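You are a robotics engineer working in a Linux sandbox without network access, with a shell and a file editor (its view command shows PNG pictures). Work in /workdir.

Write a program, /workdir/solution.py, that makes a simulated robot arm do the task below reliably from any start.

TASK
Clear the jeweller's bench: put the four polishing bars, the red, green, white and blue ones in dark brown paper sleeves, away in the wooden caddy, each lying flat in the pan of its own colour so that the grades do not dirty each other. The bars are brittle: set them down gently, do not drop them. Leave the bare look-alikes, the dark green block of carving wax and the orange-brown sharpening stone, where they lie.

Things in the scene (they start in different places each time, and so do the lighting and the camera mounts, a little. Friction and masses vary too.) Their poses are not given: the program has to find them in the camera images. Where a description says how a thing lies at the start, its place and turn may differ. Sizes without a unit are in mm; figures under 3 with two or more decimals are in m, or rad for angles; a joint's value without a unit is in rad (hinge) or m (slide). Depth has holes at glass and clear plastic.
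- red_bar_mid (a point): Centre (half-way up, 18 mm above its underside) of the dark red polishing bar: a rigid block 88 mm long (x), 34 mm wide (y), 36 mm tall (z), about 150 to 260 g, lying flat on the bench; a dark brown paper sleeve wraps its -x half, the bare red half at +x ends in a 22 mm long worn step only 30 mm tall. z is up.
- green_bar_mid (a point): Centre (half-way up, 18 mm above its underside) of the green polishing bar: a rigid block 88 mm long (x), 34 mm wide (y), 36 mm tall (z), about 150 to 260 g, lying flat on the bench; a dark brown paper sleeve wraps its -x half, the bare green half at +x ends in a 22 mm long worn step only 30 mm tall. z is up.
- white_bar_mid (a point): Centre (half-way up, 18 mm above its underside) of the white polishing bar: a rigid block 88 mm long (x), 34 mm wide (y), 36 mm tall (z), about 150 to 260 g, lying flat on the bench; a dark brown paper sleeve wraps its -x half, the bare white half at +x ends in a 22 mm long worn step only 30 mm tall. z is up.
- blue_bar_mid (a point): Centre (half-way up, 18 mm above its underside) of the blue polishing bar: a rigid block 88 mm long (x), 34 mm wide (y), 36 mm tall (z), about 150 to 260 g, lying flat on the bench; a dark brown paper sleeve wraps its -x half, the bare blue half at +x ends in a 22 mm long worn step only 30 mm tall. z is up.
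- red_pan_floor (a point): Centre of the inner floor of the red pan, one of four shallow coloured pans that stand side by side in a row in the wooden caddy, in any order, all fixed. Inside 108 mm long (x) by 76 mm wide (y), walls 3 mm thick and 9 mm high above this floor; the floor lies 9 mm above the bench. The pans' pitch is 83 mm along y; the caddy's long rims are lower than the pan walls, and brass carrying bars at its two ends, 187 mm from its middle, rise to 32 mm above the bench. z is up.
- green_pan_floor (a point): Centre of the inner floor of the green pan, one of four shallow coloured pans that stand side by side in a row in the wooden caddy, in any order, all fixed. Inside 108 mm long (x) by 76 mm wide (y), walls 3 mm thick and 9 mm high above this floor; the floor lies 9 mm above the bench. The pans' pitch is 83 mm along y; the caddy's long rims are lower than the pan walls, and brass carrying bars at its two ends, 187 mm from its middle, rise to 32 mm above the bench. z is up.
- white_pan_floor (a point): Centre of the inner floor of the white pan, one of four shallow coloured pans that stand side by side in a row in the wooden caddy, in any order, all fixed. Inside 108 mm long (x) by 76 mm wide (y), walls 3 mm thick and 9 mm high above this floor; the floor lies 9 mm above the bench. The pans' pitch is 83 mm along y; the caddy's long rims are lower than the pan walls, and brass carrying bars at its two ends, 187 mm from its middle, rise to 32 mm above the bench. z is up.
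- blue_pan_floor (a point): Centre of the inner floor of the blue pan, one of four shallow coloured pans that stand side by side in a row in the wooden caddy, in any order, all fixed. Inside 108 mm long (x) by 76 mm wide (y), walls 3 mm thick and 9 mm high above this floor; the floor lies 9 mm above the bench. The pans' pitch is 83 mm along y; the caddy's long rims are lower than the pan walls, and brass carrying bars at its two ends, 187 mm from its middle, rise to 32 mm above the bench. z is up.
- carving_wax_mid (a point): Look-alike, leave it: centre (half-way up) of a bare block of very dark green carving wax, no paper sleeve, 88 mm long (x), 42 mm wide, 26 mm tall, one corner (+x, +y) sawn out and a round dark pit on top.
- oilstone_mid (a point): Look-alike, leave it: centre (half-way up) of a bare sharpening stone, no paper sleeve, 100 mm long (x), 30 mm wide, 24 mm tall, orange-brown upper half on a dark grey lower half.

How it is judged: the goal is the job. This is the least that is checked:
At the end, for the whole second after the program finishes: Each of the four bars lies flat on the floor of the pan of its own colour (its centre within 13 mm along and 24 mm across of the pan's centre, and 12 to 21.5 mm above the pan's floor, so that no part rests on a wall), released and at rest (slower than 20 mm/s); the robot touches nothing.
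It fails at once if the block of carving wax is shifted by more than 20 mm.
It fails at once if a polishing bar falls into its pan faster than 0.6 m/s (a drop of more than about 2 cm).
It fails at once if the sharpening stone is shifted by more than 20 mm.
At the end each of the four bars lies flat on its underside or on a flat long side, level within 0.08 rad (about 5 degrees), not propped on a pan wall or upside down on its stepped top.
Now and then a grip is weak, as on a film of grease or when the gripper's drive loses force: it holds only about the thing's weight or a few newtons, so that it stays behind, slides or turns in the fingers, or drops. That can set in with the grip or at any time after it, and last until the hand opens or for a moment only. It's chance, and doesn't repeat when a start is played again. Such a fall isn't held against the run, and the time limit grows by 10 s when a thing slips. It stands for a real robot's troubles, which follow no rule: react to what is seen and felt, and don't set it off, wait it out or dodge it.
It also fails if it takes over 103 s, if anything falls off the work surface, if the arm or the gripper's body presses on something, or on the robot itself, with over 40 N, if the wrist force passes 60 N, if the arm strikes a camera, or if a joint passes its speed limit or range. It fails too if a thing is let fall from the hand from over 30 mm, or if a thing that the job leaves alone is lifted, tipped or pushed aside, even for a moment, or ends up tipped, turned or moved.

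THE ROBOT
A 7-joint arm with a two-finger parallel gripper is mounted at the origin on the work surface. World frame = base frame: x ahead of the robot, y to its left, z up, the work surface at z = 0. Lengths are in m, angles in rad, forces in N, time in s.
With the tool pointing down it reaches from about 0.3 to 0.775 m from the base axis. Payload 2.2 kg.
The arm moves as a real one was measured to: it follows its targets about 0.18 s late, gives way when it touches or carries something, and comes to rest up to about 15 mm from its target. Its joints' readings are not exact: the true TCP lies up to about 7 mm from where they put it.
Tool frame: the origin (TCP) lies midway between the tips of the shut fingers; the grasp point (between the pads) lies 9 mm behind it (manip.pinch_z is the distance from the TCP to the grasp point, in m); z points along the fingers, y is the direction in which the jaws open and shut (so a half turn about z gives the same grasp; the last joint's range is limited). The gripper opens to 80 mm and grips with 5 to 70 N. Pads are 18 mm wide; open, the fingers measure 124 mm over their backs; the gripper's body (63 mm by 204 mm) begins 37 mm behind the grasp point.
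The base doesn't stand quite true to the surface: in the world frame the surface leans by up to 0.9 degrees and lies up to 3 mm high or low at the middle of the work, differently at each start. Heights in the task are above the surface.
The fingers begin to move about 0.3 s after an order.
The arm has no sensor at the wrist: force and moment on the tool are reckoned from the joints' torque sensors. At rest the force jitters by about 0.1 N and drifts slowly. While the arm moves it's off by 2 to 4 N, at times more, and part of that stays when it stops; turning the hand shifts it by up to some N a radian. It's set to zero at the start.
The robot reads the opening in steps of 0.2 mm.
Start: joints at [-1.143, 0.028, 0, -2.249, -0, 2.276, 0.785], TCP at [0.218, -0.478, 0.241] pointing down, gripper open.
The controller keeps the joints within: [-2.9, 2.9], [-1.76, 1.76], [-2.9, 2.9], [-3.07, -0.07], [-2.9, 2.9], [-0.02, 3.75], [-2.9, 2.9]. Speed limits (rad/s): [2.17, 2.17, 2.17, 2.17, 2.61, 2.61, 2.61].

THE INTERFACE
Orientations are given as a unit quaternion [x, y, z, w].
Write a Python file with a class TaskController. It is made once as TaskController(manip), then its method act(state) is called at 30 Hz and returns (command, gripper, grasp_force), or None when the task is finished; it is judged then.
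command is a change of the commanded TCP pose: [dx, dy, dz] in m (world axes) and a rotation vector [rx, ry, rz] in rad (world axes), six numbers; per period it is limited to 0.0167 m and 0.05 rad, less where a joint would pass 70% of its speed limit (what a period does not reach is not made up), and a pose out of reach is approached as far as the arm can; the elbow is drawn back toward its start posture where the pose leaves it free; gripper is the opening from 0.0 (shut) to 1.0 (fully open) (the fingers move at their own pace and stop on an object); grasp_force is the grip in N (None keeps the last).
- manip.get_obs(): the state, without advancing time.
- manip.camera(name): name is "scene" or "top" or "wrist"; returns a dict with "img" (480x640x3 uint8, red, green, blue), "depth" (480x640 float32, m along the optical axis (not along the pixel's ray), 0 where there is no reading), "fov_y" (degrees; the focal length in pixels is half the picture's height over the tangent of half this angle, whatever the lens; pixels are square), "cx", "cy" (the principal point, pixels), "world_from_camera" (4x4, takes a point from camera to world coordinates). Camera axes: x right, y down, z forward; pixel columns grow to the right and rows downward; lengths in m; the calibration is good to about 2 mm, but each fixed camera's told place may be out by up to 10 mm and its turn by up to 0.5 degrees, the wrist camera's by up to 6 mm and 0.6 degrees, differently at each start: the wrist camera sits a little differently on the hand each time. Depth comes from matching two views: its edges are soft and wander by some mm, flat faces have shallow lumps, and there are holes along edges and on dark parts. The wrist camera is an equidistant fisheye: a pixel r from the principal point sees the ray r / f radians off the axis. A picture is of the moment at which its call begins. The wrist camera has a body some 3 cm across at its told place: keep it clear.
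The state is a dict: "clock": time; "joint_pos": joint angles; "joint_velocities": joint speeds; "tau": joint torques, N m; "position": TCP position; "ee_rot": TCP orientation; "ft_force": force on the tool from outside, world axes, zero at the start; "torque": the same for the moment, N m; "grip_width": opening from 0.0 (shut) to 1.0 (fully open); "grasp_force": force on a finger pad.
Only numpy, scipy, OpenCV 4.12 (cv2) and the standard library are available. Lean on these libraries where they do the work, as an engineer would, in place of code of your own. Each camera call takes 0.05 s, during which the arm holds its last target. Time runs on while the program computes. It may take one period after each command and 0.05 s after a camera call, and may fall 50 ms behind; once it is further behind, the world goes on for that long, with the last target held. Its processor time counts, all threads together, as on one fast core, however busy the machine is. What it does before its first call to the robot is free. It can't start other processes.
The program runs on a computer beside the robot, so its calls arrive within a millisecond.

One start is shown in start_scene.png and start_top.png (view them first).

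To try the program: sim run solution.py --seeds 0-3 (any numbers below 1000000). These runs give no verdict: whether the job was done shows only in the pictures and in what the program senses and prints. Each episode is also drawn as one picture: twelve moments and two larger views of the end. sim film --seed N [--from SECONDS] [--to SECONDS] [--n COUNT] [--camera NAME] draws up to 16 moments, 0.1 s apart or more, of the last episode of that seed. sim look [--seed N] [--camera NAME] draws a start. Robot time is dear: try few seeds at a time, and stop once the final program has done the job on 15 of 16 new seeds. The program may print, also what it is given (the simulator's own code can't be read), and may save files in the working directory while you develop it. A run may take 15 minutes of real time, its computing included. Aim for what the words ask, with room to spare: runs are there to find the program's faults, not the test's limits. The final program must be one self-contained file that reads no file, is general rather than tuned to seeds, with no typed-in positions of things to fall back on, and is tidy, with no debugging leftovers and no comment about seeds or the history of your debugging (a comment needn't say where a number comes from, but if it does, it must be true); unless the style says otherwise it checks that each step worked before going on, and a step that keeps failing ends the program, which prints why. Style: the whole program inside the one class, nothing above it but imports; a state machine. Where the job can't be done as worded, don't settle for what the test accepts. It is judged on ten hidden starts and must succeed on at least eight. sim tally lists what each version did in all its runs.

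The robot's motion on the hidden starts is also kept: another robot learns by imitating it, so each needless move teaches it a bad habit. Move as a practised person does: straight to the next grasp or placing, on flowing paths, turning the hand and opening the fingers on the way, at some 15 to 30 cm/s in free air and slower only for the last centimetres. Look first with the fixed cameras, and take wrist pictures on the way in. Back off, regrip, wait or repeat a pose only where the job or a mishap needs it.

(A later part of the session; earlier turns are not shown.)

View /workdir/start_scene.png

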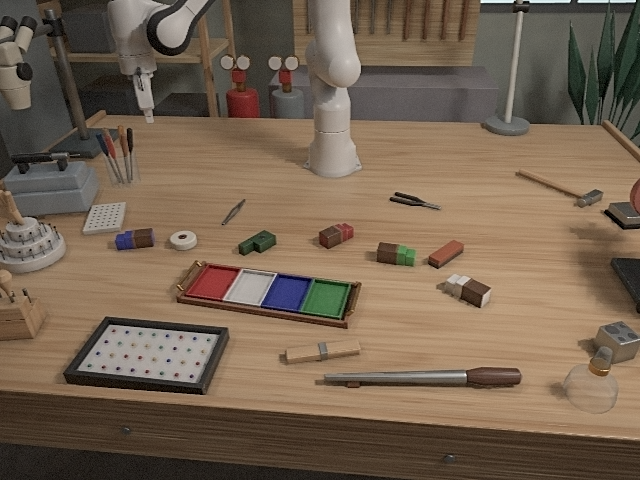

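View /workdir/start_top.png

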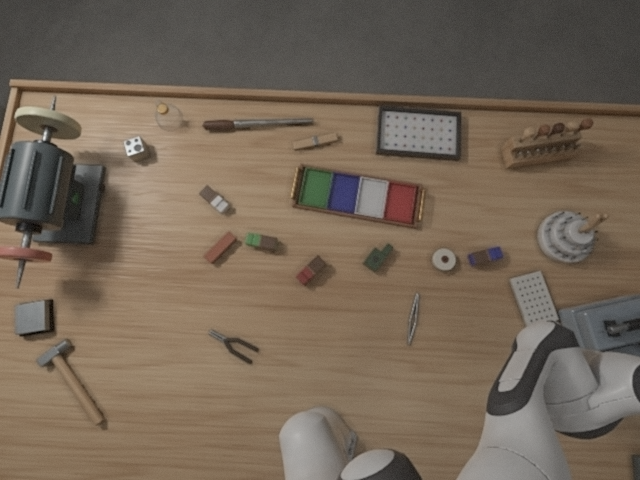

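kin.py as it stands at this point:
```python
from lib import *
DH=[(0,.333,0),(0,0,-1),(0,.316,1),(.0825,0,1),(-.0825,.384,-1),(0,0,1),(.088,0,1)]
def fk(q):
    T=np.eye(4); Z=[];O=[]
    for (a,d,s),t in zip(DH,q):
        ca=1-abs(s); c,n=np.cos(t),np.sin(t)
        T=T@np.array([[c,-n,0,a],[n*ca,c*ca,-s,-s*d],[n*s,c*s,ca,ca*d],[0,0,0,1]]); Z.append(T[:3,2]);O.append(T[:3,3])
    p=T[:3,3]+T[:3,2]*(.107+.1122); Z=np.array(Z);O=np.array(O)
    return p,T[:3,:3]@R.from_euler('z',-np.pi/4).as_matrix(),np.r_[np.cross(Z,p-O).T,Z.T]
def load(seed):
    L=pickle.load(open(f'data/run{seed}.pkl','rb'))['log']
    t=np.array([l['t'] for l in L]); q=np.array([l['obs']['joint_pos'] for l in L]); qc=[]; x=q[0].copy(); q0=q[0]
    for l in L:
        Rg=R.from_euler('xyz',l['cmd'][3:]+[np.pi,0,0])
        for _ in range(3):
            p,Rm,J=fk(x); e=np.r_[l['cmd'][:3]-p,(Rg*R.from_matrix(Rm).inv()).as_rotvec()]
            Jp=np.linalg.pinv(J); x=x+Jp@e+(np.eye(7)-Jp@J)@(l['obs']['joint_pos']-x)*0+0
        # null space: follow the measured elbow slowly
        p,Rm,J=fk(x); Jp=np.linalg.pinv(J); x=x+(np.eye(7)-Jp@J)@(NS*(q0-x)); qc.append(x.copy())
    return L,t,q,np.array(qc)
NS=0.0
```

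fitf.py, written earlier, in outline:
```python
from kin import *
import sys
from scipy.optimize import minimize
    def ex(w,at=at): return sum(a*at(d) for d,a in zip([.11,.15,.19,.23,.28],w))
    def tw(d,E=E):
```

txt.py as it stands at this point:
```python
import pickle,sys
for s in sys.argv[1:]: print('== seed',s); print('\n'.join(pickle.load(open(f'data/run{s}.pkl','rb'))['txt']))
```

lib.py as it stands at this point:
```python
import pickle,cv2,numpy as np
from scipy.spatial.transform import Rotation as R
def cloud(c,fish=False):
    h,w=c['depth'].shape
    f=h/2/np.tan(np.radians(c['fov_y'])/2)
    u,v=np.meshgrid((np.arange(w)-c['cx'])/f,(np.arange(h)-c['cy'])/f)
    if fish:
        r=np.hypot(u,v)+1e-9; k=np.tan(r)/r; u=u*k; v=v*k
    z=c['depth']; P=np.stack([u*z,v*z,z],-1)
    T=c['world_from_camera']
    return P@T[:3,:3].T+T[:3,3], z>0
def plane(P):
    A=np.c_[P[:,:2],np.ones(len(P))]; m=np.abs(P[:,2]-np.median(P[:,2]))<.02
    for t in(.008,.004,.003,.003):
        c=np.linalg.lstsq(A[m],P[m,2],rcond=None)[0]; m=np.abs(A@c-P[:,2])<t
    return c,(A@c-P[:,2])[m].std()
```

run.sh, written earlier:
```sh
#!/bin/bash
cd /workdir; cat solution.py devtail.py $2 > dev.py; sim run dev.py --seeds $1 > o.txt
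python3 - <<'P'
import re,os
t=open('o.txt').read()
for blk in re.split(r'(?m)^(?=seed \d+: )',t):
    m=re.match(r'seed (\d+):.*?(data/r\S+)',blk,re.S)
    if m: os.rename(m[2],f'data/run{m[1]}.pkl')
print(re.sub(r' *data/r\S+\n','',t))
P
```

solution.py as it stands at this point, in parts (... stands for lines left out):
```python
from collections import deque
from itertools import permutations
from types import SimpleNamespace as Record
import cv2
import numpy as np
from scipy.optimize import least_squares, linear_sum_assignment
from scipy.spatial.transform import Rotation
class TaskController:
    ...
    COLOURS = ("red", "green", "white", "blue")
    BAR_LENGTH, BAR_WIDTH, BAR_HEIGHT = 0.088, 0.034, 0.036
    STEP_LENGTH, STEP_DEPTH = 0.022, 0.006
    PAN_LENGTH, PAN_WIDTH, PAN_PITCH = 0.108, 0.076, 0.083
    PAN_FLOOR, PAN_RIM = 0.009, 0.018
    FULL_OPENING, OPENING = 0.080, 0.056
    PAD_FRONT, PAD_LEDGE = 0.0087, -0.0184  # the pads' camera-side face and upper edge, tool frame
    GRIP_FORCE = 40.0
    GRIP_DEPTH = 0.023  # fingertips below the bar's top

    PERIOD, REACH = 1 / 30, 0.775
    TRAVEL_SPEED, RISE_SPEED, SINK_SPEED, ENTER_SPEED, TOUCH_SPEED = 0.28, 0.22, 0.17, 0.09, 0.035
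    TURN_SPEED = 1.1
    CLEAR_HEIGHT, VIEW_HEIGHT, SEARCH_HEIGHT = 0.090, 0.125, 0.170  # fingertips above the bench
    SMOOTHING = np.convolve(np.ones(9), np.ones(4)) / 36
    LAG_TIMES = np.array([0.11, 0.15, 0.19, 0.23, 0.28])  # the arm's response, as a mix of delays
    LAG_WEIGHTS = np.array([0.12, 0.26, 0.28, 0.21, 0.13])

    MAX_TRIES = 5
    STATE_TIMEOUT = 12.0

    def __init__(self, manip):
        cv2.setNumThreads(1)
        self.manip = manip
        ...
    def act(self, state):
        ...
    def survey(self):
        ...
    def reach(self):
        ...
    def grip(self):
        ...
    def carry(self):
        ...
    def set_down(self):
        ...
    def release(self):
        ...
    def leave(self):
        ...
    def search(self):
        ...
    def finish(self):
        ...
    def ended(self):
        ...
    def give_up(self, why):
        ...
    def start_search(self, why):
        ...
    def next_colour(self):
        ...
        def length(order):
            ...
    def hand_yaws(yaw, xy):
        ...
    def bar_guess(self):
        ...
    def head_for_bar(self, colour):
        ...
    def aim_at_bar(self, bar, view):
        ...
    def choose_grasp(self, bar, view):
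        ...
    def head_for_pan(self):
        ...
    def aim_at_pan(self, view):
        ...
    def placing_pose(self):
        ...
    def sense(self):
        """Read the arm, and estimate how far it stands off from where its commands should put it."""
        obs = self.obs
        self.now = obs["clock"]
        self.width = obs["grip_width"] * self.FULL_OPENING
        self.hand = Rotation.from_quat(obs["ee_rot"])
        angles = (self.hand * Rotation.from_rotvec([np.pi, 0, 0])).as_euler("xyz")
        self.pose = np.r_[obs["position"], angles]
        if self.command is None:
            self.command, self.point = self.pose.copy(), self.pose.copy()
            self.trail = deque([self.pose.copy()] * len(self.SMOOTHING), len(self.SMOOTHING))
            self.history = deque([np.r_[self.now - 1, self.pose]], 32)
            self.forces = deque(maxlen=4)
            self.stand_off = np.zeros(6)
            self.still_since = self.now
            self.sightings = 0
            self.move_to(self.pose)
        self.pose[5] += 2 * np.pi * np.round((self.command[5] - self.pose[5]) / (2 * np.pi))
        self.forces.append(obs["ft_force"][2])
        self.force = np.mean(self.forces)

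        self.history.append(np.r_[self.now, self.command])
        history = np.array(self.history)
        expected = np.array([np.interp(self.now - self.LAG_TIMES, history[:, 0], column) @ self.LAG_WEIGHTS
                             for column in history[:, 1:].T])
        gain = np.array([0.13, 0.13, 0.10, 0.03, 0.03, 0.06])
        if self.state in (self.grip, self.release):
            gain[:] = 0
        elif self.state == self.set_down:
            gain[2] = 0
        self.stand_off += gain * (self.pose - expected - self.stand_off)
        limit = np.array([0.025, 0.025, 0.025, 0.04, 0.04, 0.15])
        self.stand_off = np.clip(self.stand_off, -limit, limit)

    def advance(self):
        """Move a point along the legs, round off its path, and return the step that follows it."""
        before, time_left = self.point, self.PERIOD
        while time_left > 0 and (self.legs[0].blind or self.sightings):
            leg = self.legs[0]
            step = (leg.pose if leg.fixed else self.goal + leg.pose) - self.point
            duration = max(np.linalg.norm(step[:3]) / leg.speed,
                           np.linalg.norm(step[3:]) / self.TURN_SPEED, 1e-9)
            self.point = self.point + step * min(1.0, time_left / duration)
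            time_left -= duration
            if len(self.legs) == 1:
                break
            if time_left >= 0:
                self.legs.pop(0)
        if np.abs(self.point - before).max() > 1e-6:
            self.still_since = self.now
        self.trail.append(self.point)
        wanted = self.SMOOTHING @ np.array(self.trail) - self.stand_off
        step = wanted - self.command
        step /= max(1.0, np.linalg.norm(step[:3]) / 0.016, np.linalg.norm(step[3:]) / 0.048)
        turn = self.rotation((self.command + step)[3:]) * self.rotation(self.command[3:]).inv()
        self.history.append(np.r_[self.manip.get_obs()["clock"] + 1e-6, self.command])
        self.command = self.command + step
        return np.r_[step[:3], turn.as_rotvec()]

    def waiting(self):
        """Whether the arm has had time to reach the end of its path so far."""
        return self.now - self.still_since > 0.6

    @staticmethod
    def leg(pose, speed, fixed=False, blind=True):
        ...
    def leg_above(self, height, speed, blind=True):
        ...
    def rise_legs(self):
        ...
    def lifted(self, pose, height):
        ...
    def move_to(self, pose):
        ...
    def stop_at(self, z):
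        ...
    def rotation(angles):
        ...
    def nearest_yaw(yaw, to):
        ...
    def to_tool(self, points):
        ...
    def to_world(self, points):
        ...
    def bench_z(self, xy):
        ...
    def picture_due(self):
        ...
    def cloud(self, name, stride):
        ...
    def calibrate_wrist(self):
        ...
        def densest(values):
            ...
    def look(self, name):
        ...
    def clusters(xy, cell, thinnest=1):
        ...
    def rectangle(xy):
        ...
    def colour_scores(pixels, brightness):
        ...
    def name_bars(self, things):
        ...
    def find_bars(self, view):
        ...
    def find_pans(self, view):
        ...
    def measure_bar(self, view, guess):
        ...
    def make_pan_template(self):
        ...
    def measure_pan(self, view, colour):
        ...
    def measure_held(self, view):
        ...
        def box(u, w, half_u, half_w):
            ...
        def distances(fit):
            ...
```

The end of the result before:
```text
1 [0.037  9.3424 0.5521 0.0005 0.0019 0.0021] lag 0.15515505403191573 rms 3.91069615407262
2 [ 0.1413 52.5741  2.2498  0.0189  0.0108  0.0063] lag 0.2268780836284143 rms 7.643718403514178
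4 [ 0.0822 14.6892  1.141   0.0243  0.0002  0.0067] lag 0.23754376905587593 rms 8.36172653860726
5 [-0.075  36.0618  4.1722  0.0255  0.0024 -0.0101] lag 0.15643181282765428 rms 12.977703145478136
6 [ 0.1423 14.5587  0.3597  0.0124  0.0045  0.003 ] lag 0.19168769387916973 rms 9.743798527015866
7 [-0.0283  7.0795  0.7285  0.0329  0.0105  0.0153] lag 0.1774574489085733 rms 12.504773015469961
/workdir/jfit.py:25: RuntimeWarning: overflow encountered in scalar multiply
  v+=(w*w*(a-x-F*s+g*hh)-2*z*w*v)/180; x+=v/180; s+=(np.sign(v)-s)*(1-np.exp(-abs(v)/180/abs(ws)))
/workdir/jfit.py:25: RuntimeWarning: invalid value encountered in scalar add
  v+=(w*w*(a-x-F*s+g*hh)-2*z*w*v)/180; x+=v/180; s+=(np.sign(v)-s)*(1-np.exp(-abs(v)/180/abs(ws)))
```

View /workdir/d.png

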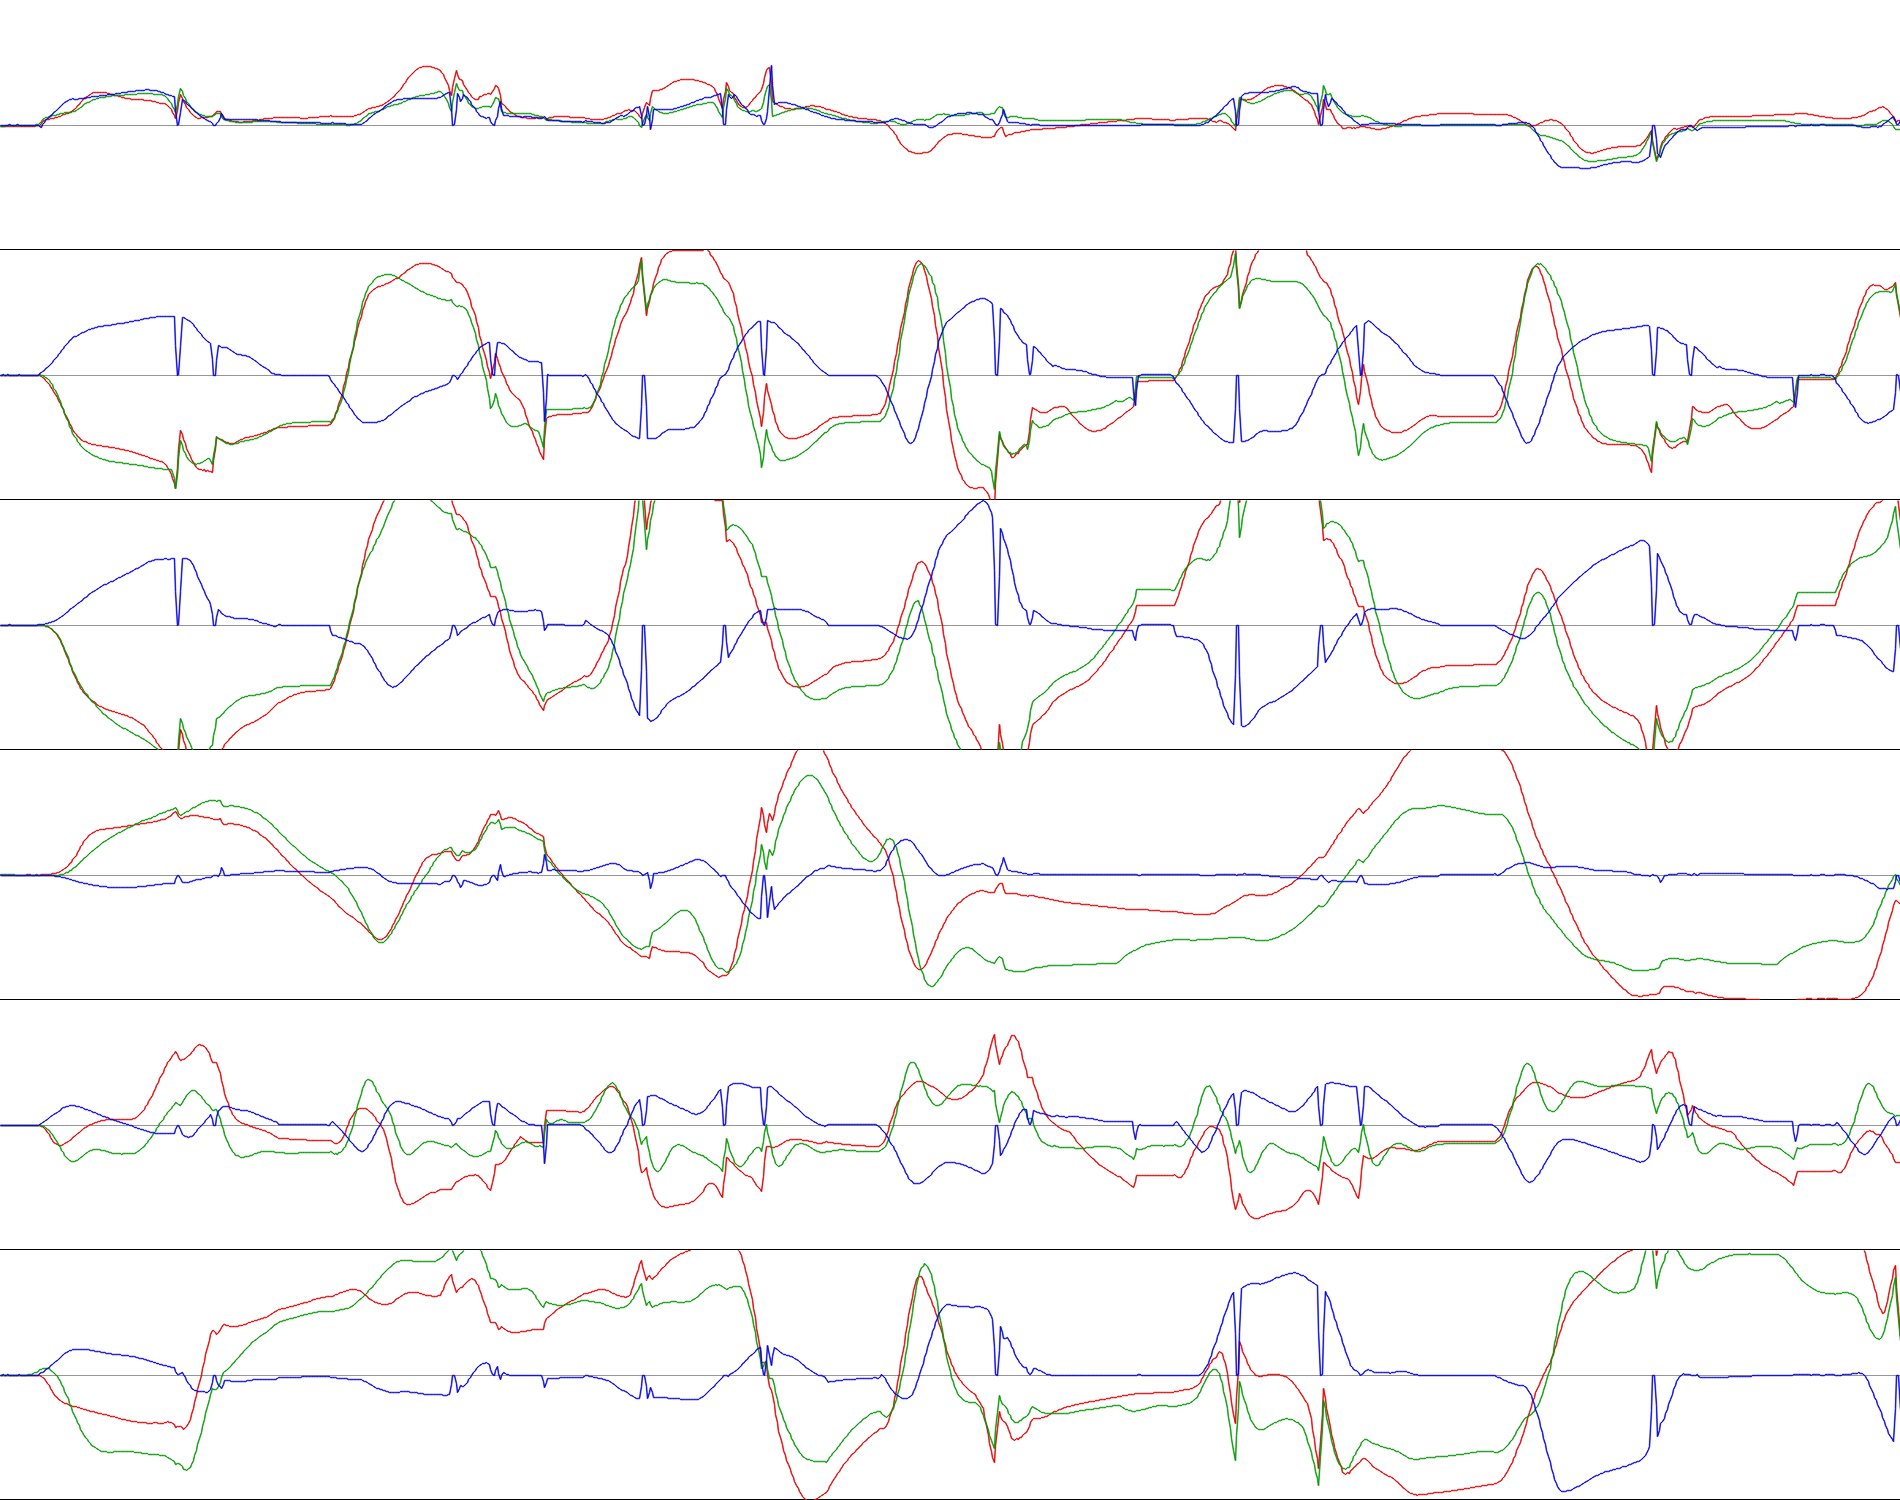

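```bash
cd /workdir; cat > fitf.py <<'E'
from kin import *
import sys
from scipy.optimize import least_squares
np.set_printoptions(precision=4,suppress=True,linewidth=200)
D=[]
for seed in sys.argv[1:]:
    L=pickle.load(open(f'data/run{seed}.pkl','rb'))['log']
    t=np.array([l['t'] for l in L]); cmd=np.array([l['cmd'] for l in L]); pose=np.array([l['pose'] for l in L]); q=np.array([l['obs']['joint_pos'] for l in L])
    J=np.array([fk(x)[2] for x in q]); Jp=np.linalg.pinv(J)
    ts=np.r_[t[1:],t[-1]+1/30]; tt=np.c_[ts-1/30+1e-5,ts].ravel(); cc=np.stack([np.r_[cmd[:1],cmd[:-1]],cmd],1).reshape(-1,6)
    at=lambda d,tt=tt,cc=cc,t=t:np.stack([np.interp(t-d,tt,c) for c in cc.T],1)
    def tw(d,y=pose[:,5]): return np.c_[d[:,:3],d[:,3]*np.cos(y)-d[:,4]*np.sin(y),d[:,3]*np.sin(y)+d[:,4]*np.cos(y),d[:,5]]
    free=np.array([l['state'] in('reach','carry','leave') for l in L]); held=np.array([l['state'] in('carry','set_down') and l['pose'][2]>.03 for l in L])
    v=np.gradient(q,t,axis=0)
    D.append(dict(t=t,J=J,Jp=Jp,at=at,tw=tw,pose=pose,free=free,held=held,v=v,a=np.gradient(v,t,axis=0),dq=np.diff(q,axis=0,prepend=q[:1])))
W=np.array([1,1,1,.2,.2,.2])
def dahl(dq,w):
    s=np.zeros(7); S=[]
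    for x in dq: s=s+(np.sign(x)-s)*(1-np.exp(-abs(x)/w)); S.append(s)
    return np.array(S)
Kq=np.array([40,30,50,25,35,25,10.])
if __name__=='__main__':
 for kx in(0,400,750,1500):
  for dl in(.04,.08,.12):
   for w in(.0005,.003):
    A=[];b=[]
    for d in D:
        J=d['J']; Kx=np.diag([kx]*3+[kx/50]*3); JKJ=J.transpose(0,2,1)@Kx@J; C=J@np.linalg.inv(np.diag(Kq)+JKJ)
        mv=lambda M,x:np.einsum('nij,nj->ni',M,x)[...,None]
        F=np.concatenate([C*dahl(d['dq'],w)[:,None],C*d['v'][:,None],C*d['a'][:,None],mv(C@JKJ,d['v']),mv(C@J[:,:3].transpose(0,2,1)@J[:,:3],d['a']),mv(C,J[:,2]*d['held'][:,None])],2)
        A.append(F[d['free']]); b.append(d['tw'](d['pose']-(d['at'](dl-.02)+d['at'](dl+.02))/2)[d['free']])
    A=np.concatenate(A); b=np.concatenate(b)
    c=np.linalg.lstsq((A*W[:,None]).reshape(-1,A.shape[2]),(b*W).ravel(),rcond=None)[0]
    print(kx,dl,w,(b-A@c).std(0)*1000)
    if kx==750 and w==.0005: print(c[:21].reshape(3,7),c[21:])
E
python3 fitf.py 0 1
```

```text
0 0.04 0.0005 [ 4.3847  2.837   4.6152 11.3389 11.3798  8.8698]
0 0.04 0.003 [ 4.5557  2.9329  4.7865 11.6226 11.4478  9.5553]
0 0.08 0.0005 [ 3.9952  2.5683  4.0888 10.74   10.5143  8.39  ]
0 0.08 0.003 [ 4.1993  2.6696  4.1368 11.1031 10.7237  9.1253]
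0 0.12 0.0005 [ 3.7275  2.5367  3.9277 10.2647  9.8136  8.1048]
0 0.12 0.003 [ 3.9555  2.6408  3.8704 10.6834 10.1235  8.8724]
400 0.04 0.0005 [ 3.1386  1.9733  2.5251  7.6026 10.4816  8.6723]
400 0.04 0.003 [ 3.5016  2.1411  2.7885  8.0427 10.5228  9.4025]
400 0.08 0.0005 [2.6845 1.6136 1.7816 7.2214 9.7098 7.7585]
400 0.08 0.003 [3.0492 1.78   1.9674 7.7854 9.8231 8.5658]
400 0.12 0.0005 [2.3725 1.6591 1.773  7.0389 9.1703 7.3614]
400 0.12 0.003 [2.7398 1.7875 1.8281 7.6769 9.324  8.2032]
750 0.04 0.0005 [ 3.511   2.1417  2.5591  8.8346 14.5063  8.292 ]
[[-0.5193 -1.4602 -0.4509 -0.8617 -0.6356 -0.2998 -0.4736]
 [-3.6983 -8.1456 -5.4663 -9.2    -9.5854 -2.9308 -2.1652]
 [ 0.1695 -1.1123  0.1884 -0.0242  0.0005 -0.2028 -0.1125]] [ -0.1188 -10.4818  -2.9791]
750 0.04 0.003 [ 3.8267  2.2931  2.8246  9.2323 14.3241  9.0097]
750 0.08 0.0005 [ 3.0226  1.804   1.7903  8.495  13.8922  7.2691]
[[-0.4513 -1.3038 -0.4193 -1.0963 -0.7268 -0.385  -0.4815]
 [-1.4359 -7.6232 -2.9047 -7.4305 -7.2793 -1.7677 -1.6838]
 [ 0.2252 -0.7765  0.5142  0.2966  0.2994 -0.0565  0.02  ]] [-0.0838 -7.6255 -3.3367]
750 0.08 0.003 [ 3.3449  1.952   1.9885  8.9893 13.7089  8.0864]
750 0.12 0.0005 [ 2.6841  1.8484  1.7593  8.3216 13.4971  6.9133]
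[[-0.3913 -1.1471 -0.3905 -1.2962 -0.8089 -0.4566 -0.4943]
 [ 0.7257 -6.9128 -0.5953 -5.8043 -4.9836 -0.5902 -1.2016]
 [ 0.2778 -0.4363  0.6614  0.5561  0.5053  0.0684  0.1084]] [-0.0481 -5.3324 -3.4505]
750 0.12 0.003 [ 3.0119  1.9616  1.8363  8.8709 13.2999  7.7699]
1500 0.04 0.0005 [ 4.1514  2.4064  2.6205 10.5102 17.7681  7.8885]
1500 0.04 0.003 [ 4.3756  2.5247  2.8934 10.8511 17.4195  8.5867]
1500 0.08 0.0005 [ 3.6956  2.141   1.8161 10.1584 17.3105  6.8033]
1500 0.08 0.003 [ 3.9146  2.2477  2.0171 10.562  16.9539  7.6248]
1500 0.12 0.0005 [ 3.3936  2.2103  1.7479  9.9413 17.0414  6.5596]
1500 0.12 0.003 [ 3.6052  2.2858  1.8202 10.3759 16.674   7.42  ]
```

```bash
cd /workdir; cat > fit2.py <<'E'
from fitf import *
for d in D: d['S']=dahl(d['dq'],.0004)
def fit(p,show=False,acc=False):
    kx,kr,m,sd=p[:4]; kq=Kq*np.exp(p[4:]) if len(p)>4 else Kq; A=[];b=[]
    for d in D:
        J=d['J']; JKJ=J.transpose(0,2,1)@np.diag([kx]*3+[kr]*3)@J; C=J@np.linalg.inv(np.diag(kq)+JKJ)
        mv=lambda M,x:np.einsum('nij,nj->ni',M,x)[...,None]
        F=np.concatenate([C*d['S'][:,None],C*d['v'][:,None],mv(J,d['v']),mv(C,J[:,2]*d['held'][:,None])]+([C*d['a'][:,None]] if acc else []),2)
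        E=sum(w*d['at'](m+k*sd) for k,w in zip((-1,0,1),(.3,.4,.3)))
        A.append(F[d['free']]); b.append(d['tw'](d['pose']-E)[d['free']])
    A=np.concatenate(A); b=np.concatenate(b)
    c=np.linalg.lstsq((A*W[:,None]).reshape(-1,A.shape[2]),(b*W).ravel(),rcond=None)[0]
    if show: print(p[:4],kq,'\n',c[:14].reshape(2,7),c[14:],(b-A@c).std(0)*1000)
    return ((b-A@c)*W).ravel()
for acc in(0,1):
  r=least_squares(lambda p:fit([p[0],p[1],.18,p[2]],acc=acc),[400,12,.04],x_scale=[100,3,.01],diff_step=1e-2); fit([*r.x[:2],.18,r.x[2]],True,acc)
r=least_squares(fit,[400,12,.18,.04],x_scale=[100,3,.01,.01],diff_step=1e-2); fit(r.x,True)
E
python3 fit2.py 0 1
```

```text
[np.float64(164.28353303896674), np.float64(5.387395510816198), 0.18, np.float64(0.06466865006604225)] [40. 30. 50. 25. 35. 25. 10.] 
 [[-0.185  -0.5447 -0.1769 -0.7887 -0.6296 -0.3021 -0.3278]
 [-0.4924 -3.1904 -3.5007 -3.4931 -2.6462 -1.3432 -0.5907]] [ 0.027  -0.4731] [2.0695 2.2044 2.3249 6.425  4.9528 8.3154]
[np.float64(166.74902621863976), np.float64(4.403302872746807), 0.18, np.float64(0.0699059085472867)] [40. 30. 50. 25. 35. 25. 10.] 
 [[-0.1493 -0.5343 -0.1757 -0.7906 -0.5988 -0.3124 -0.3039]
 [-1.2362 -3.334  -3.0153 -3.6624 -2.3321 -1.3817 -0.6023]] [ 0.0297 -0.5747 -0.6709 -0.1287 -0.4084  0.218   0.2355  0.1197  0.0576] [1.8978 1.7253 2.2727 6.6702 4.6338 7.1462]
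[156.9764   4.8601   0.1691   0.0566] [40. 30. 50. 25. 35. 25. 10.] 
 [[-0.1855 -0.5494 -0.177  -0.7542 -0.5994 -0.2911 -0.3149]
 [-0.8239 -3.2585 -3.6595 -3.6244 -2.8684 -1.4816 -0.6144]] [ 0.019  -0.4612] [2.0513 2.1483 2.3582 6.483  4.9399 8.5045]
```

```bash
cd /workdir; python3 - <<'E'
s=open('solution.py').read()
s=s.replace("""    LAG_TIMES = np.array([0.11, 0.15, 0.19, 0.23, 0.28])  # the arm's response, as a mix of delays
    LAG_WEIGHTS = np.array([0.12, 0.26, 0.28, 0.21, 0.13])
""","""
    # The arm: link offsets a, d and twist in quarter turns; its response as a mix of delays; and
    # the stiffnesses and friction of a model fitted to how it trails its commands.
    LINKS = ((0, 0.333, 0), (0, 0, -1), (0, 0.316, 1), (0.0825, 0, 1), (-0.0825, 0.384, -1), (0, 0, 1), (0.088, 0, 1))
    LAG_TIMES, LAG_WEIGHTS = np.array([0.10, 0.14, 0.18, 0.22, 0.26]), np.array([0.15, 0.22, 0.26, 0.22, 0.15])
    JOINT_STIFFNESS = np.diag([40.0, 30, 50, 25, 35, 25, 10])
    HAND_STIFFNESS = np.diag([165.0, 165, 165, 5, 5, 5])
    DRY_FRICTION = np.array([0.18, 0.55, 0.18, 0.78, 0.60, 0.30, 0.32])
    VISCOUS_FRICTION = np.array([0.6, 3.2, 3.0, 3.5, 2.6, 1.35, 0.6])
""")
s=s.replace("""        self.history.append(np.r_[self.now, self.command])
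""","""        self.history.append(np.r_[self.now, self.command - self.lead])
""")
s=s.replace("""            self.stand_off = np.zeros(6)
""","""            self.stand_off, self.lead, self.sliding = np.zeros(6), np.zeros(6), np.zeros(7)
""")
s=s.replace("""        self.trail.append(self.point)
        wanted = self.SMOOTHING @ np.array(self.trail) - self.stand_off
        step = wanted - self.command
""","""        previous = self.SMOOTHING @ np.array(self.trail)
        self.trail.append(self.point)
        wanted = self.SMOOTHING @ np.array(self.trail)
        self.history.append(np.r_[self.manip.get_obs()["clock"] + 1e-6, self.command - self.lead])
        self.lead += 0.6 * (self.friction_lead(wanted - previous) - self.lead)
        step = wanted + self.lead - self.stand_off - self.command
""")
s=s.replace("""        self.history.append(np.r_[self.manip.get_obs()["clock"] + 1e-6, self.command])
""","")
s=s.replace("""    def waiting(self):""","""    def friction_lead(self, step):
        \"\"\"How far the command must run ahead of the path to overcome the joints' friction.\"\"\"
        frame, axes, origins = np.eye(4), [], []
        for (a, d, twist), angle in zip(self.LINKS, self.obs["joint_pos"]):
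            c, s, flat = np.cos(angle), np.sin(angle), 1 - abs(twist)
            frame = frame @ [[c, -s, 0, a], [s * flat, c * flat, -twist, -twist * d],
                             [s * twist, c * twist, flat, flat * d], [0, 0, 0, 1]]
            axes.append(frame[:3, 2])
            origins.append(frame[:3, 3])
        turns = Rotation.from_euler("z", -self.pose[5]).apply(axes)
        jacobian = np.c_[np.cross(axes, self.pose[:3] - origins), turns].T
        joint_step = np.linalg.pinv(jacobian) @ step
        self.sliding += (np.sign(joint_step) - self.sliding) * np.minimum(np.abs(joint_step) / 0.002, 0.5)
        torque = self.DRY_FRICTION * self.sliding + self.VISCOUS_FRICTION * joint_step / self.PERIOD
        stiffness = self.JOINT_STIFFNESS + jacobian.T @ self.HAND_STIFFNESS @ jacobian
        return jacobian @ np.linalg.solve(stiffness, torque) - 0.8 * step

    def waiting(self):""")
s=s.replace("gain = np.array([0.13, 0.13, 0.10, 0.03, 0.03, 0.06])","gain = np.array([0.10, 0.10, 0.08, 0.03, 0.03, 0.06])")
s=s.replace("< 2.65]","< 2.55]")
open('solution.py','w').write(s)
E
./run.sh 2-3; python3 txt.py 2 3 | grep -E "seed|->"; python3 plot.py 2 0 20
```

View /workdir/d.png

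```text
seed 2: ran (29.21 s, 0.07 s of it while the program computed)
  peaks (forces smoothed over 0.04 s; joint_speed as a share of its limit): {'wrist_N': 6.33, 'joint_speed': 0.38}
  printed:
    All four bars lie in their pans.
seed 3: ran (30.74 s, 0.12 s of it while the program computed)
  peaks (forces smoothed over 0.04 s; joint_speed as a share of its limit): {'wrist_N': 5.15, 'joint_speed': 0.5}
  printed:
    All four bars lie in their pans.
seed 2 drawn, picture: /workdir/pics/film_17_2.png
seed 3 drawn, picture: /workdir/pics/film_17_3.png
2 run

== seed 2
0.00 survey->reach green err [-176.0 -234.7 229.5 -0.0 -1.7 -801.8] w=80.0 F=0.0 df=0.0
2.41 reach->grip green err [-0.6 -0.6 7.1 7.3 3.2 -20.5] w=55.8 F=0.0 df=0.3
3.01 grip->carry green err [0.9 0.5 -0.2 0.3 4.9 -11.5] w=33.5 F=40.0 df=-0.3
5.44 carry->set_down green err [-2.4 0.3 21.7 0.2 -0.7 16.1] w=33.5 F=40.0 df=0.0
6.28 set_down->release green err [0.6 -2.1 0.5 -18.4 -5.1 4.2] w=33.5 F=40.0 df=2.8
6.67 release->leave blue err [1.0 -0.1 1.2 -15.3 -5.1 -4.2] w=39.8 F=0.0 df=0.0
7.28 leave->reach blue err [122.9 -200.8 63.3 -9.2 -5.9 -760.7] w=56.0 F=0.0 df=-0.2
8.96 reach->grip blue err [0.0 -3.1 7.2 4.2 3.1 7.9] w=56.0 F=0.0 df=-0.3
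9.56 grip->carry blue err [1.2 -1.1 -0.5 -7.7 5.5 13.2] w=33.5 F=40.0 df=1.5
12.06 carry->set_down blue err [-0.8 1.5 21.0 -1.0 2.8 -5.3] w=33.5 F=40.0 df=0.0
12.86 set_down->release blue err [0.9 1.1 0.1 12.4 -0.9 -11.0] w=33.5 F=40.0 df=3.4
13.26 release->leave white err [1.5 0.7 1.4 12.1 -2.3 -5.7] w=39.8 F=0.0 df=0.0
13.86 leave->reach white err [141.9 99.4 59.7 6.4 -6.1 762.6] w=56.0 F=0.0 df=-1.3
15.51 reach->grip white err [2.6 0.9 7.9 -4.4 2.5 21.9] w=55.8 F=0.0 df=1.5
16.11 grip->carry white err [1.0 0.5 0.5 5.9 5.5 6.9] w=33.5 F=40.0 df=1.8
18.54 carry->set_down white err [-2.2 2.3 23.1 4.0 1.9 -17.2] w=33.5 F=40.0 df=0.0
18.88 set_down->release white err [-1.4 -2.2 0.2 1.9 3.1 -4.9] w=33.5 F=40.0 df=5.2
19.27 release->leave red err [1.2 -2.5 1.8 -4.9 -3.3 8.0] w=39.8 F=0.0 df=0.0
19.88 leave->reach red err [121.3 -322.5 65.4 -6.5 -6.1 -814.7] w=56.0 F=0.0 df=-0.0
21.99 reach->grip red err [1.5 -3.6 1.8 -10.4 4.9 7.2] w=56.3 F=0.0 df=-0.6
22.59 grip->carry red err [1.3 -0.2 0.2 -15.3 3.1 -1.2] w=33.5 F=40.0 df=-0.8
25.49 carry->set_down red err [0.0 -0.3 23.9 -2.8 2.4 12.6] w=33.5 F=40.0 df=0.0
26.32 set_down->release red err [1.1 0.6 0.0 13.1 0.7 4.7] w=33.5 F=40.0 df=2.8
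26.73 release->leave red err [1.9 0.7 1.3 18.6 -1.4 -1.3] w=39.8 F=0.0 df=0.5
27.32 leave->finish red err [4.1 0.0 -49.6 2.4 -1.2 -17.1] w=56.0 F=0.0 df=-0.1
27.81 finish->ended red err [-0.1 0.5 3.7 -0.9 -3.6 -13.5] w=56.0 F=0.0 df=1.5
== seed 3
0.00 survey->reach white err [-225.4 -267.3 231.1 0.0 -1.7 656.7] w=80.0 F=0.0 df=0.0
2.71 reach->grip white err [-1.1 -0.4 6.1 -3.0 6.9 -0.8] w=56.7 F=0.0 df=-0.6
3.31 grip->carry white err [0.0 -0.3 0.4 -2.8 -0.1 5.5] w=33.7 F=39.6 df=0.4
6.11 carry->set_down white err [-1.8 1.5 24.5 3.4 2.1 0.5] w=33.7 F=32.7 df=0.0
6.64 set_down->release white err [0.6 -1.5 0.5 -15.2 -2.3 -9.0] w=33.7 F=32.7 df=4.1
7.04 release->leave blue err [1.9 0.2 0.9 -12.7 -2.6 -13.1] w=39.8 F=0.0 df=0.0
7.64 leave->reach blue err [300.5 -229.8 71.4 11.8 -4.6 600.1] w=56.0 F=0.0 df=-2.4
9.79 reach->grip blue err [1.6 -2.9 7.2 0.2 7.9 -9.5] w=56.5 F=0.0 df=1.4
10.39 grip->carry blue err [1.1 -0.6 -0.3 -2.0 1.9 -0.9] w=33.7 F=39.7 df=0.8
13.26 carry->set_down blue err [-1.8 -0.8 24.8 -5.8 5.0 -14.3] w=33.7 F=39.7 df=0.0
14.09 set_down->release blue err [0.7 0.2 0.8 -4.6 1.7 2.2] w=33.7 F=39.7 df=3.5
14.49 release->leave red err [1.2 0.1 1.5 -4.9 0.4 2.2] w=39.8 F=0.0 df=0.0
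15.09 leave->reach red err [141.9 -161.9 64.7 6.2 -7.9 1059.4] w=56.0 F=0.0 df=-2.2
16.88 reach->grip red err [-0.8 -2.8 6.1 -1.0 -4.3 22.3] w=56.5 F=0.0 df=-0.7
17.48 grip->carry red err [0.8 -1.2 0.4 2.6 1.3 17.4] w=33.7 F=39.7 df=0.8
19.57 carry->set_down red err [-2.1 -0.6 21.0 7.0 4.7 -10.7] w=33.7 F=39.7 df=0.0
19.94 set_down->release red err [-0.6 0.1 1.7 10.4 2.3 -3.6] w=33.7 F=39.7 df=4.3
20.34 release->leave green err [1.0 0.2 1.3 4.1 0.0 -0.7] w=39.8 F=0.0 df=0.0
20.94 leave->reach green err [146.5 -402.0 67.7 -5.2 -2.5 -914.8] w=56.0 F=0.0 df=-1.1
23.26 reach->grip green err [0.6 -3.1 6.5 2.6 4.5 -19.9] w=56.5 F=0.0 df=-0.2
23.86 grip->carry green err [1.7 -1.3 0.0 -15.5 8.2 -7.1] w=33.5 F=39.9 df=1.1
27.09 carry->set_down green err [-1.0 1.3 21.1 0.9 2.1 -14.1] w=33.5 F=39.9 df=0.0
27.86 set_down->release green err [1.5 1.8 0.9 14.7 -5.4 -13.1] w=33.5 F=39.9 df=1.3
28.26 release->leave green err [1.4 0.1 1.1 12.0 -4.9 -5.7] w=39.8 F=0.0 df=0.5
28.86 leave->finish green err [3.2 -2.6 -50.1 -0.4 -1.6 9.2] w=56.0 F=0.0 df=-0.8
29.34 finish->ended green err [0.1 -0.5 3.6 -2.5 -2.1 -0.0] w=56.0 F=0.0 df=1.1
```

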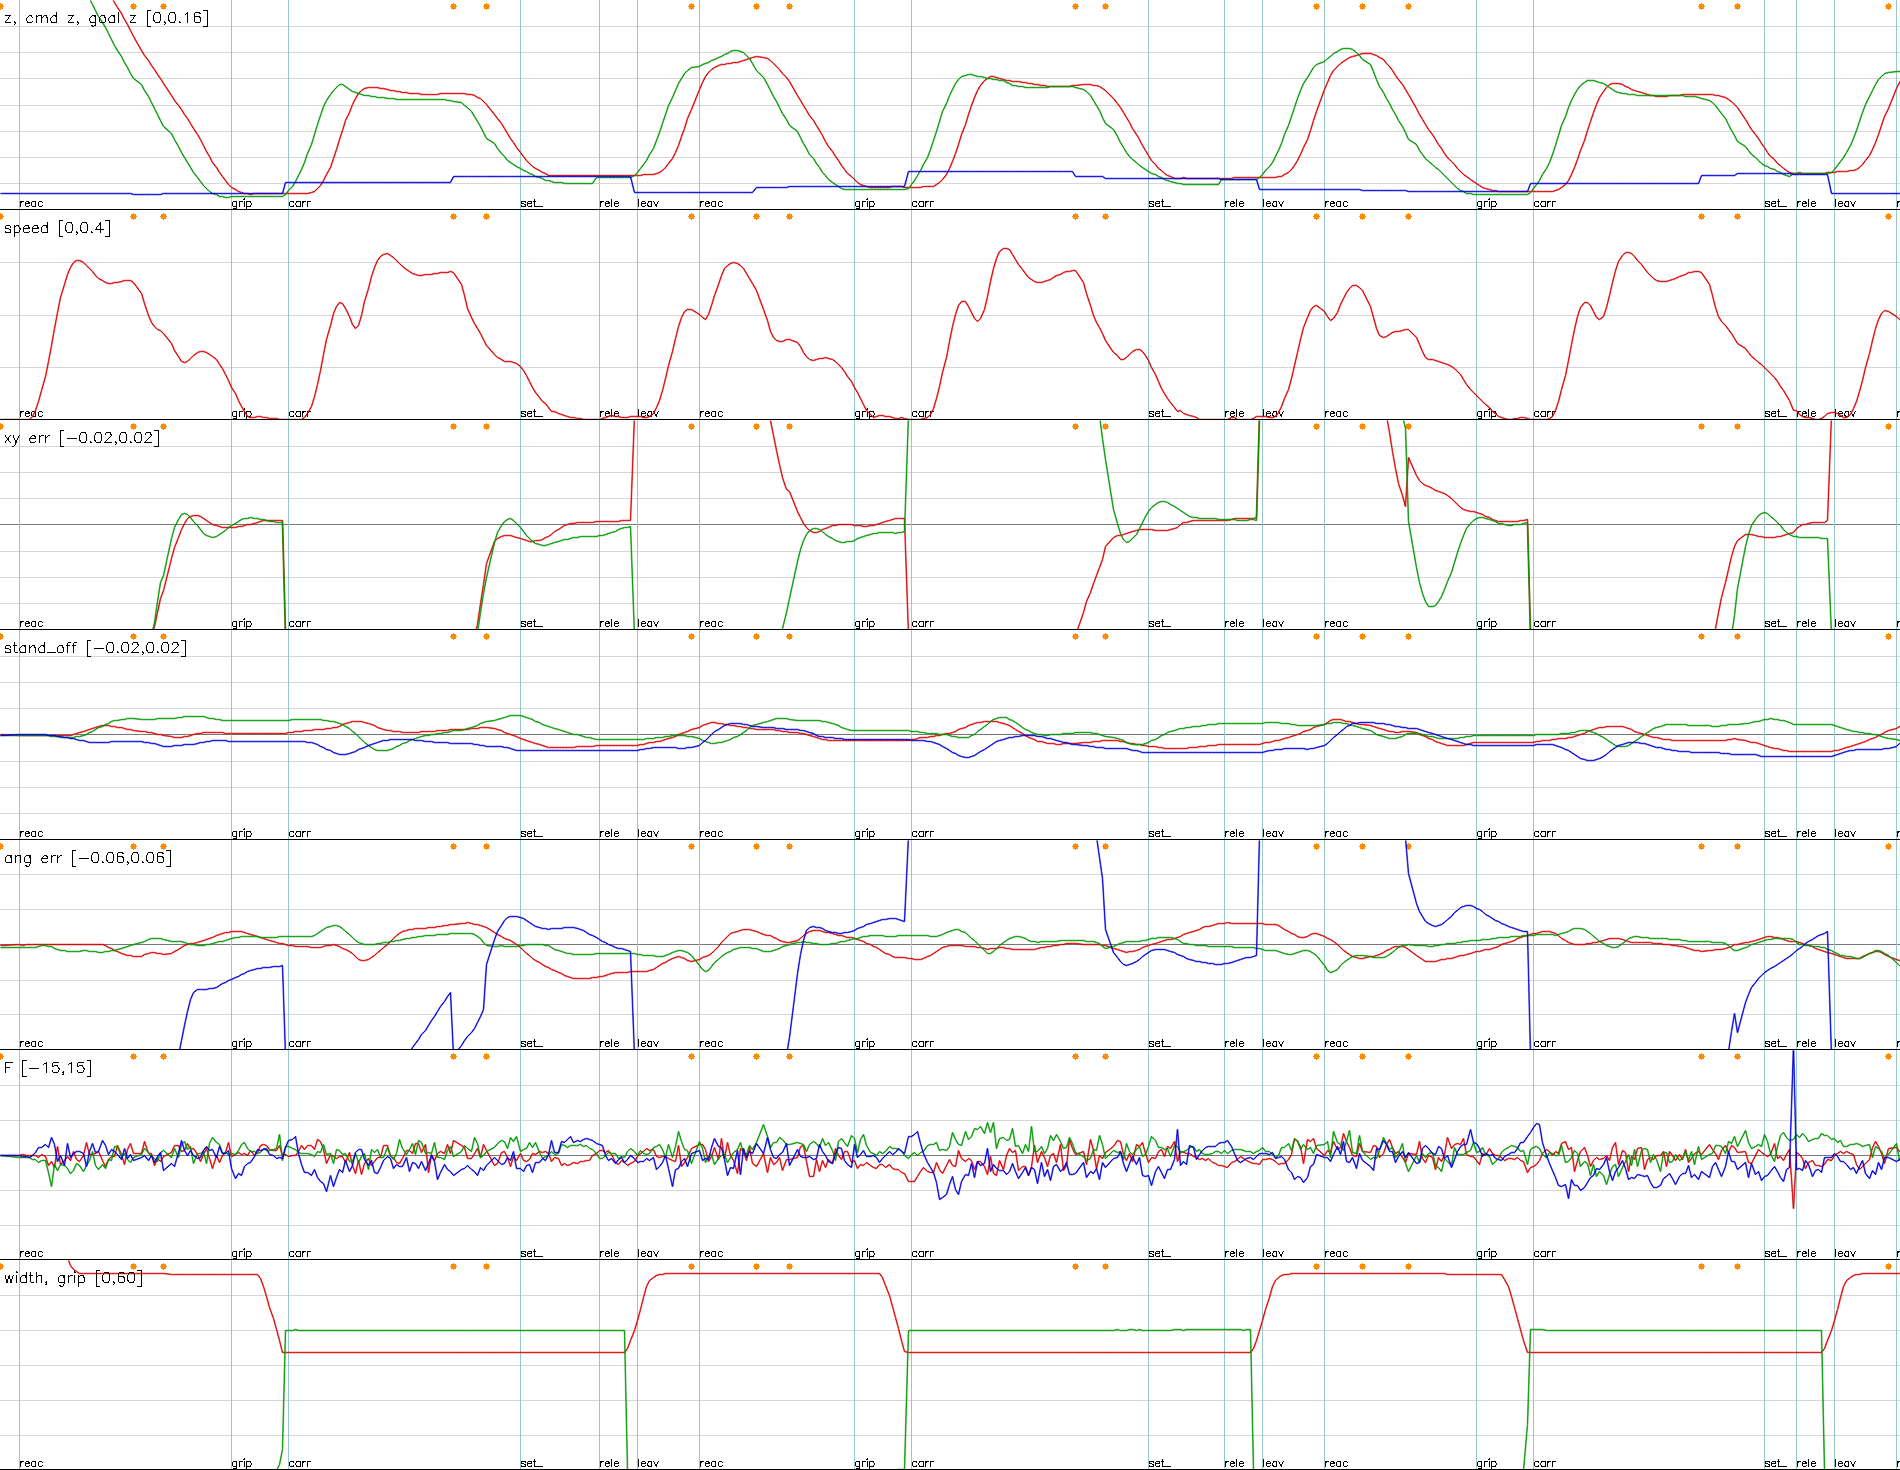

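```bash
cd /workdir; python3 txt.py 2 3 | grep -E "seed|choose|None|held"; cat > replay.py <<'E'
from lib import *
from solution import TaskController, Record
class M:
    def camera(s,n): return s.c
    def get_obs(s): return s.o
def setup(d,k):
    n,t,st,obs,cam=d['pics'][k]; m=M(); m.c=cam; m.o=obs; c=TaskController(m); c.obs=obs; c.sense(); c.mount_error=d['mount']; return c,c.look(n)
def run(s): return pickle.load(open(f'data/run{s}.pkl','rb'))
E
python3 - <<'E'
from replay import *
d=run(3); print([(round(l['t'],2),round(l['obs']['grasp_force'],1)) for l in d['log'] if 3.2<l['t']<7][::3])
o=[]
for s,t in((2,14.3),(1,22.08)):
  d=run(s); k=np.argmin([abs(p[1]-t) for p in d['pics']]); c,v=setup(d,k); print(d['pics'][k][:3])
  g=[l for l in d['log'] if l['t']>t+1][0]['goal']
  im=np.full((480,640,3),255,'u1'); m=v.level&~v.hand&(v.height>.005); p=((v.points[m,:2]-g[:2])*2500+[240,320]).astype(int); ok=(p>=0).all(1)&(p<[479,639]).all(1)
  col=cv2.applyColorMap(np.clip(v.height[m]/.06*255,0,255).astype('u1')[:,None],cv2.COLORMAP_TURBO)[:,0]
  for a in(0,1):
    for b in(0,1): im[p[ok,0]+a,p[ok,1]+b]=col[ok]
  o.append(np.hstack([d['pics'][k][4]['img'][...,::-1],im]))
cv2.imwrite('d.png',np.vstack(o))
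E
```

View /workdir/d.png

```text
== seed 2
   1.41 choose_grasp [0.0 23.0 55.8] (0 ms)
   1.73 choose_grasp [0.0 23.0 55.9] (0 ms)
   4.78 measure_held centre=[-2.2 0.0 -5.0] pitch=-0.001 step=1 (19 ms)
   5.12 measure_held centre=[-2.1 0.0 -5.0] pitch=-0.000 step=1 (12 ms)
   7.96 choose_grasp [0.0 23.0 56.2] (0 ms)
   8.31 choose_grasp [0.0 23.0 56.1] (0 ms)
   11.32 measure_held centre=[-1.0 0.0 -5.7] pitch=-0.012 step=1 (16 ms)
   11.64 measure_held centre=[-1.0 0.0 -5.7] pitch=-0.012 step=1 (8 ms)
   14.34 choose_grasp [16.0 23.0 56.0] (0 ms)
   14.82 choose_grasp [0.0 23.0 55.8] (4 ms)
   17.91 measure_held centre=[-1.6 0.0 -4.2] pitch=0.000 step=1 (12 ms)
   18.29 measure_held centre=[-1.6 0.0 -4.2] pitch=-0.000 step=1 (8 ms)
   20.96 choose_grasp [0.0 23.0 56.1] (0 ms)
   21.31 choose_grasp [0.0 23.0 56.2] (0 ms)
   24.79 measure_held centre=[-1.7 0.0 -4.9] pitch=-0.016 step=1 (8 ms)
   25.11 measure_held centre=[-1.6 0.0 -4.9] pitch=-0.017 step=1 (20 ms)
== seed 3
   1.62 measure_bar None (8 ms)
   1.88 choose_grasp [0.0 23.0 56.6] (4 ms)
   2.12 choose_grasp [0.0 23.0 56.7] (4 ms)
   5.31 measure_held centre=[-1.3 0.0 -4.5] pitch=0.000 step=-1 (16 ms)
   5.76 measure_held centre=[-1.3 0.0 -4.5] pitch=0.000 step=-1 (8 ms)
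   8.86 choose_grasp [0.0 23.0 56.4] (0 ms)
   9.21 choose_grasp [0.0 23.0 56.6] (0 ms)
   12.59 measure_held centre=[-3.1 0.0 -5.4] pitch=-0.009 step=1 (12 ms)
   12.94 measure_held centre=[-3.1 0.0 -5.4] pitch=-0.008 step=1 (8 ms)
   15.81 choose_grasp [0.0 23.0 56.4] (4 ms)
   16.26 choose_grasp [0.0 23.0 56.5] (0 ms)
   18.64 measure_held centre=[-2.8 0.0 -5.0] pitch=-0.017 step=-1 (16 ms)
   19.16 measure_held centre=[-2.8 0.0 -4.9] pitch=-0.019 step=-1 (8 ms)
   22.32 choose_grasp [0.0 23.0 56.4] (0 ms)
   22.71 choose_grasp [0.0 23.0 56.5] (4 ms)
   26.36 measure_held centre=[-0.0 0.0 -5.5] pitch=-0.030 step=-1 (12 ms)
   26.71 measure_held centre=[-0.0 0.0 -5.5] pitch=-0.029 step=-1 (8 ms)
[(3.21, 0.0), (3.31, 39.6), (3.41, 39.6), (3.51, 39.6), (3.61, 39.6), (3.71, 39.6), (3.81, 39.6), (3.91, 39.6), (4.01, 39.6), (4.11, 39.6), (4.21, 39.6), (4.31, 39.6), (4.41, 32.9), (4.51, 32.7), (4.61, 32.7), (4.71, 32.7), (4.81, 32.7), (4.91, 32.7), (5.01, 32.7), (5.11, 32.7), (5.21, 32.7), (5.31, 32.7), (5.46, 32.7), (5.56, 32.7), (5.66, 32.7), (5.76, 32.7), (5.91, 32.7), (6.01, 32.7), (6.11, 32.7), (6.21, 32.7), (6.31, 32.7), (6.41, 32.7), (6.51, 32.7), (6.61, 32.7), (6.71, 32.7), (6.81, 32.7), (6.91, 32.7)]
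('wrist', 14.3417, 'reach')
('wrist', 22.0833, 'reach')
```

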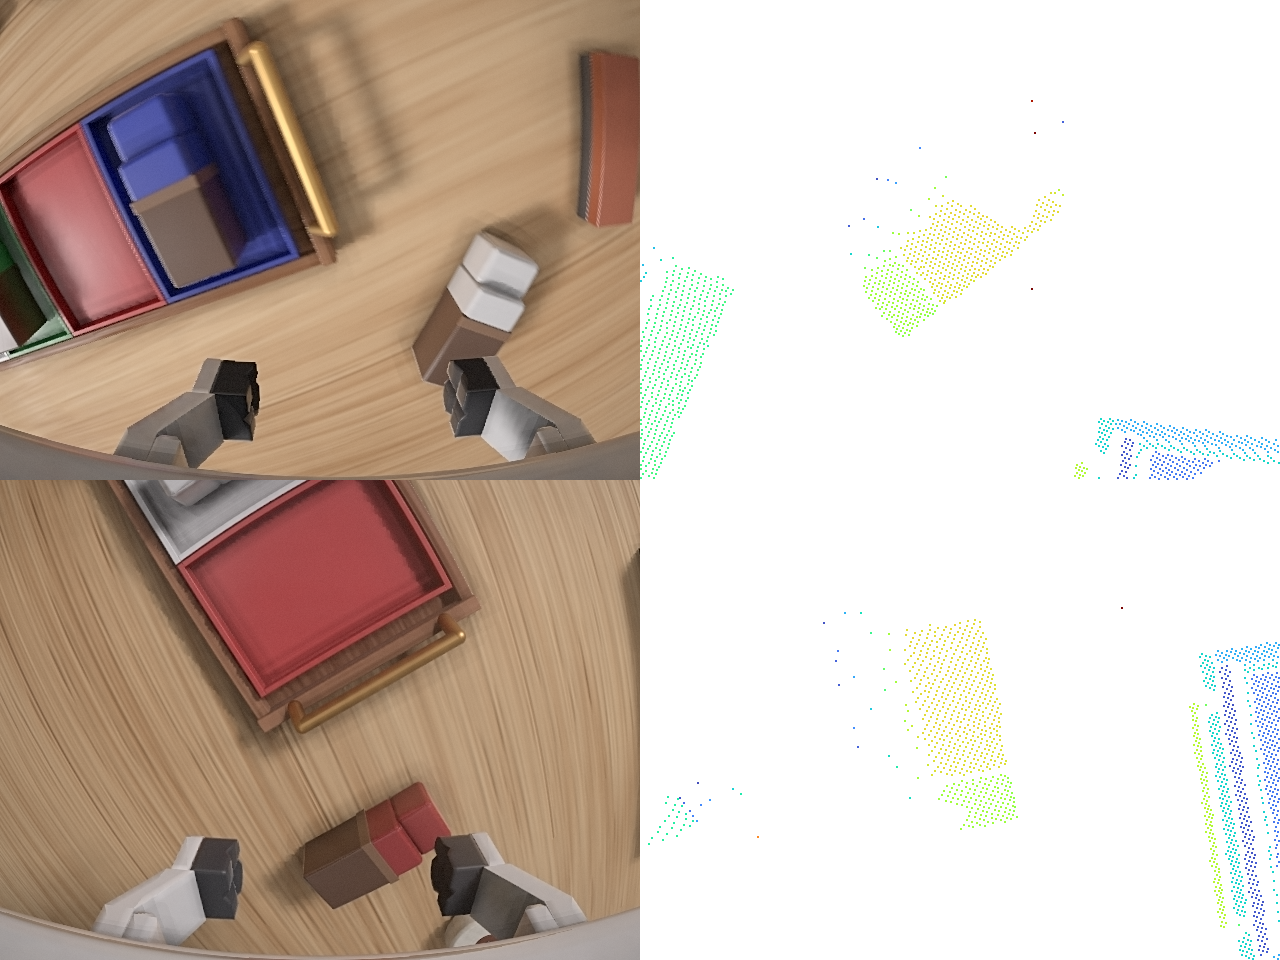

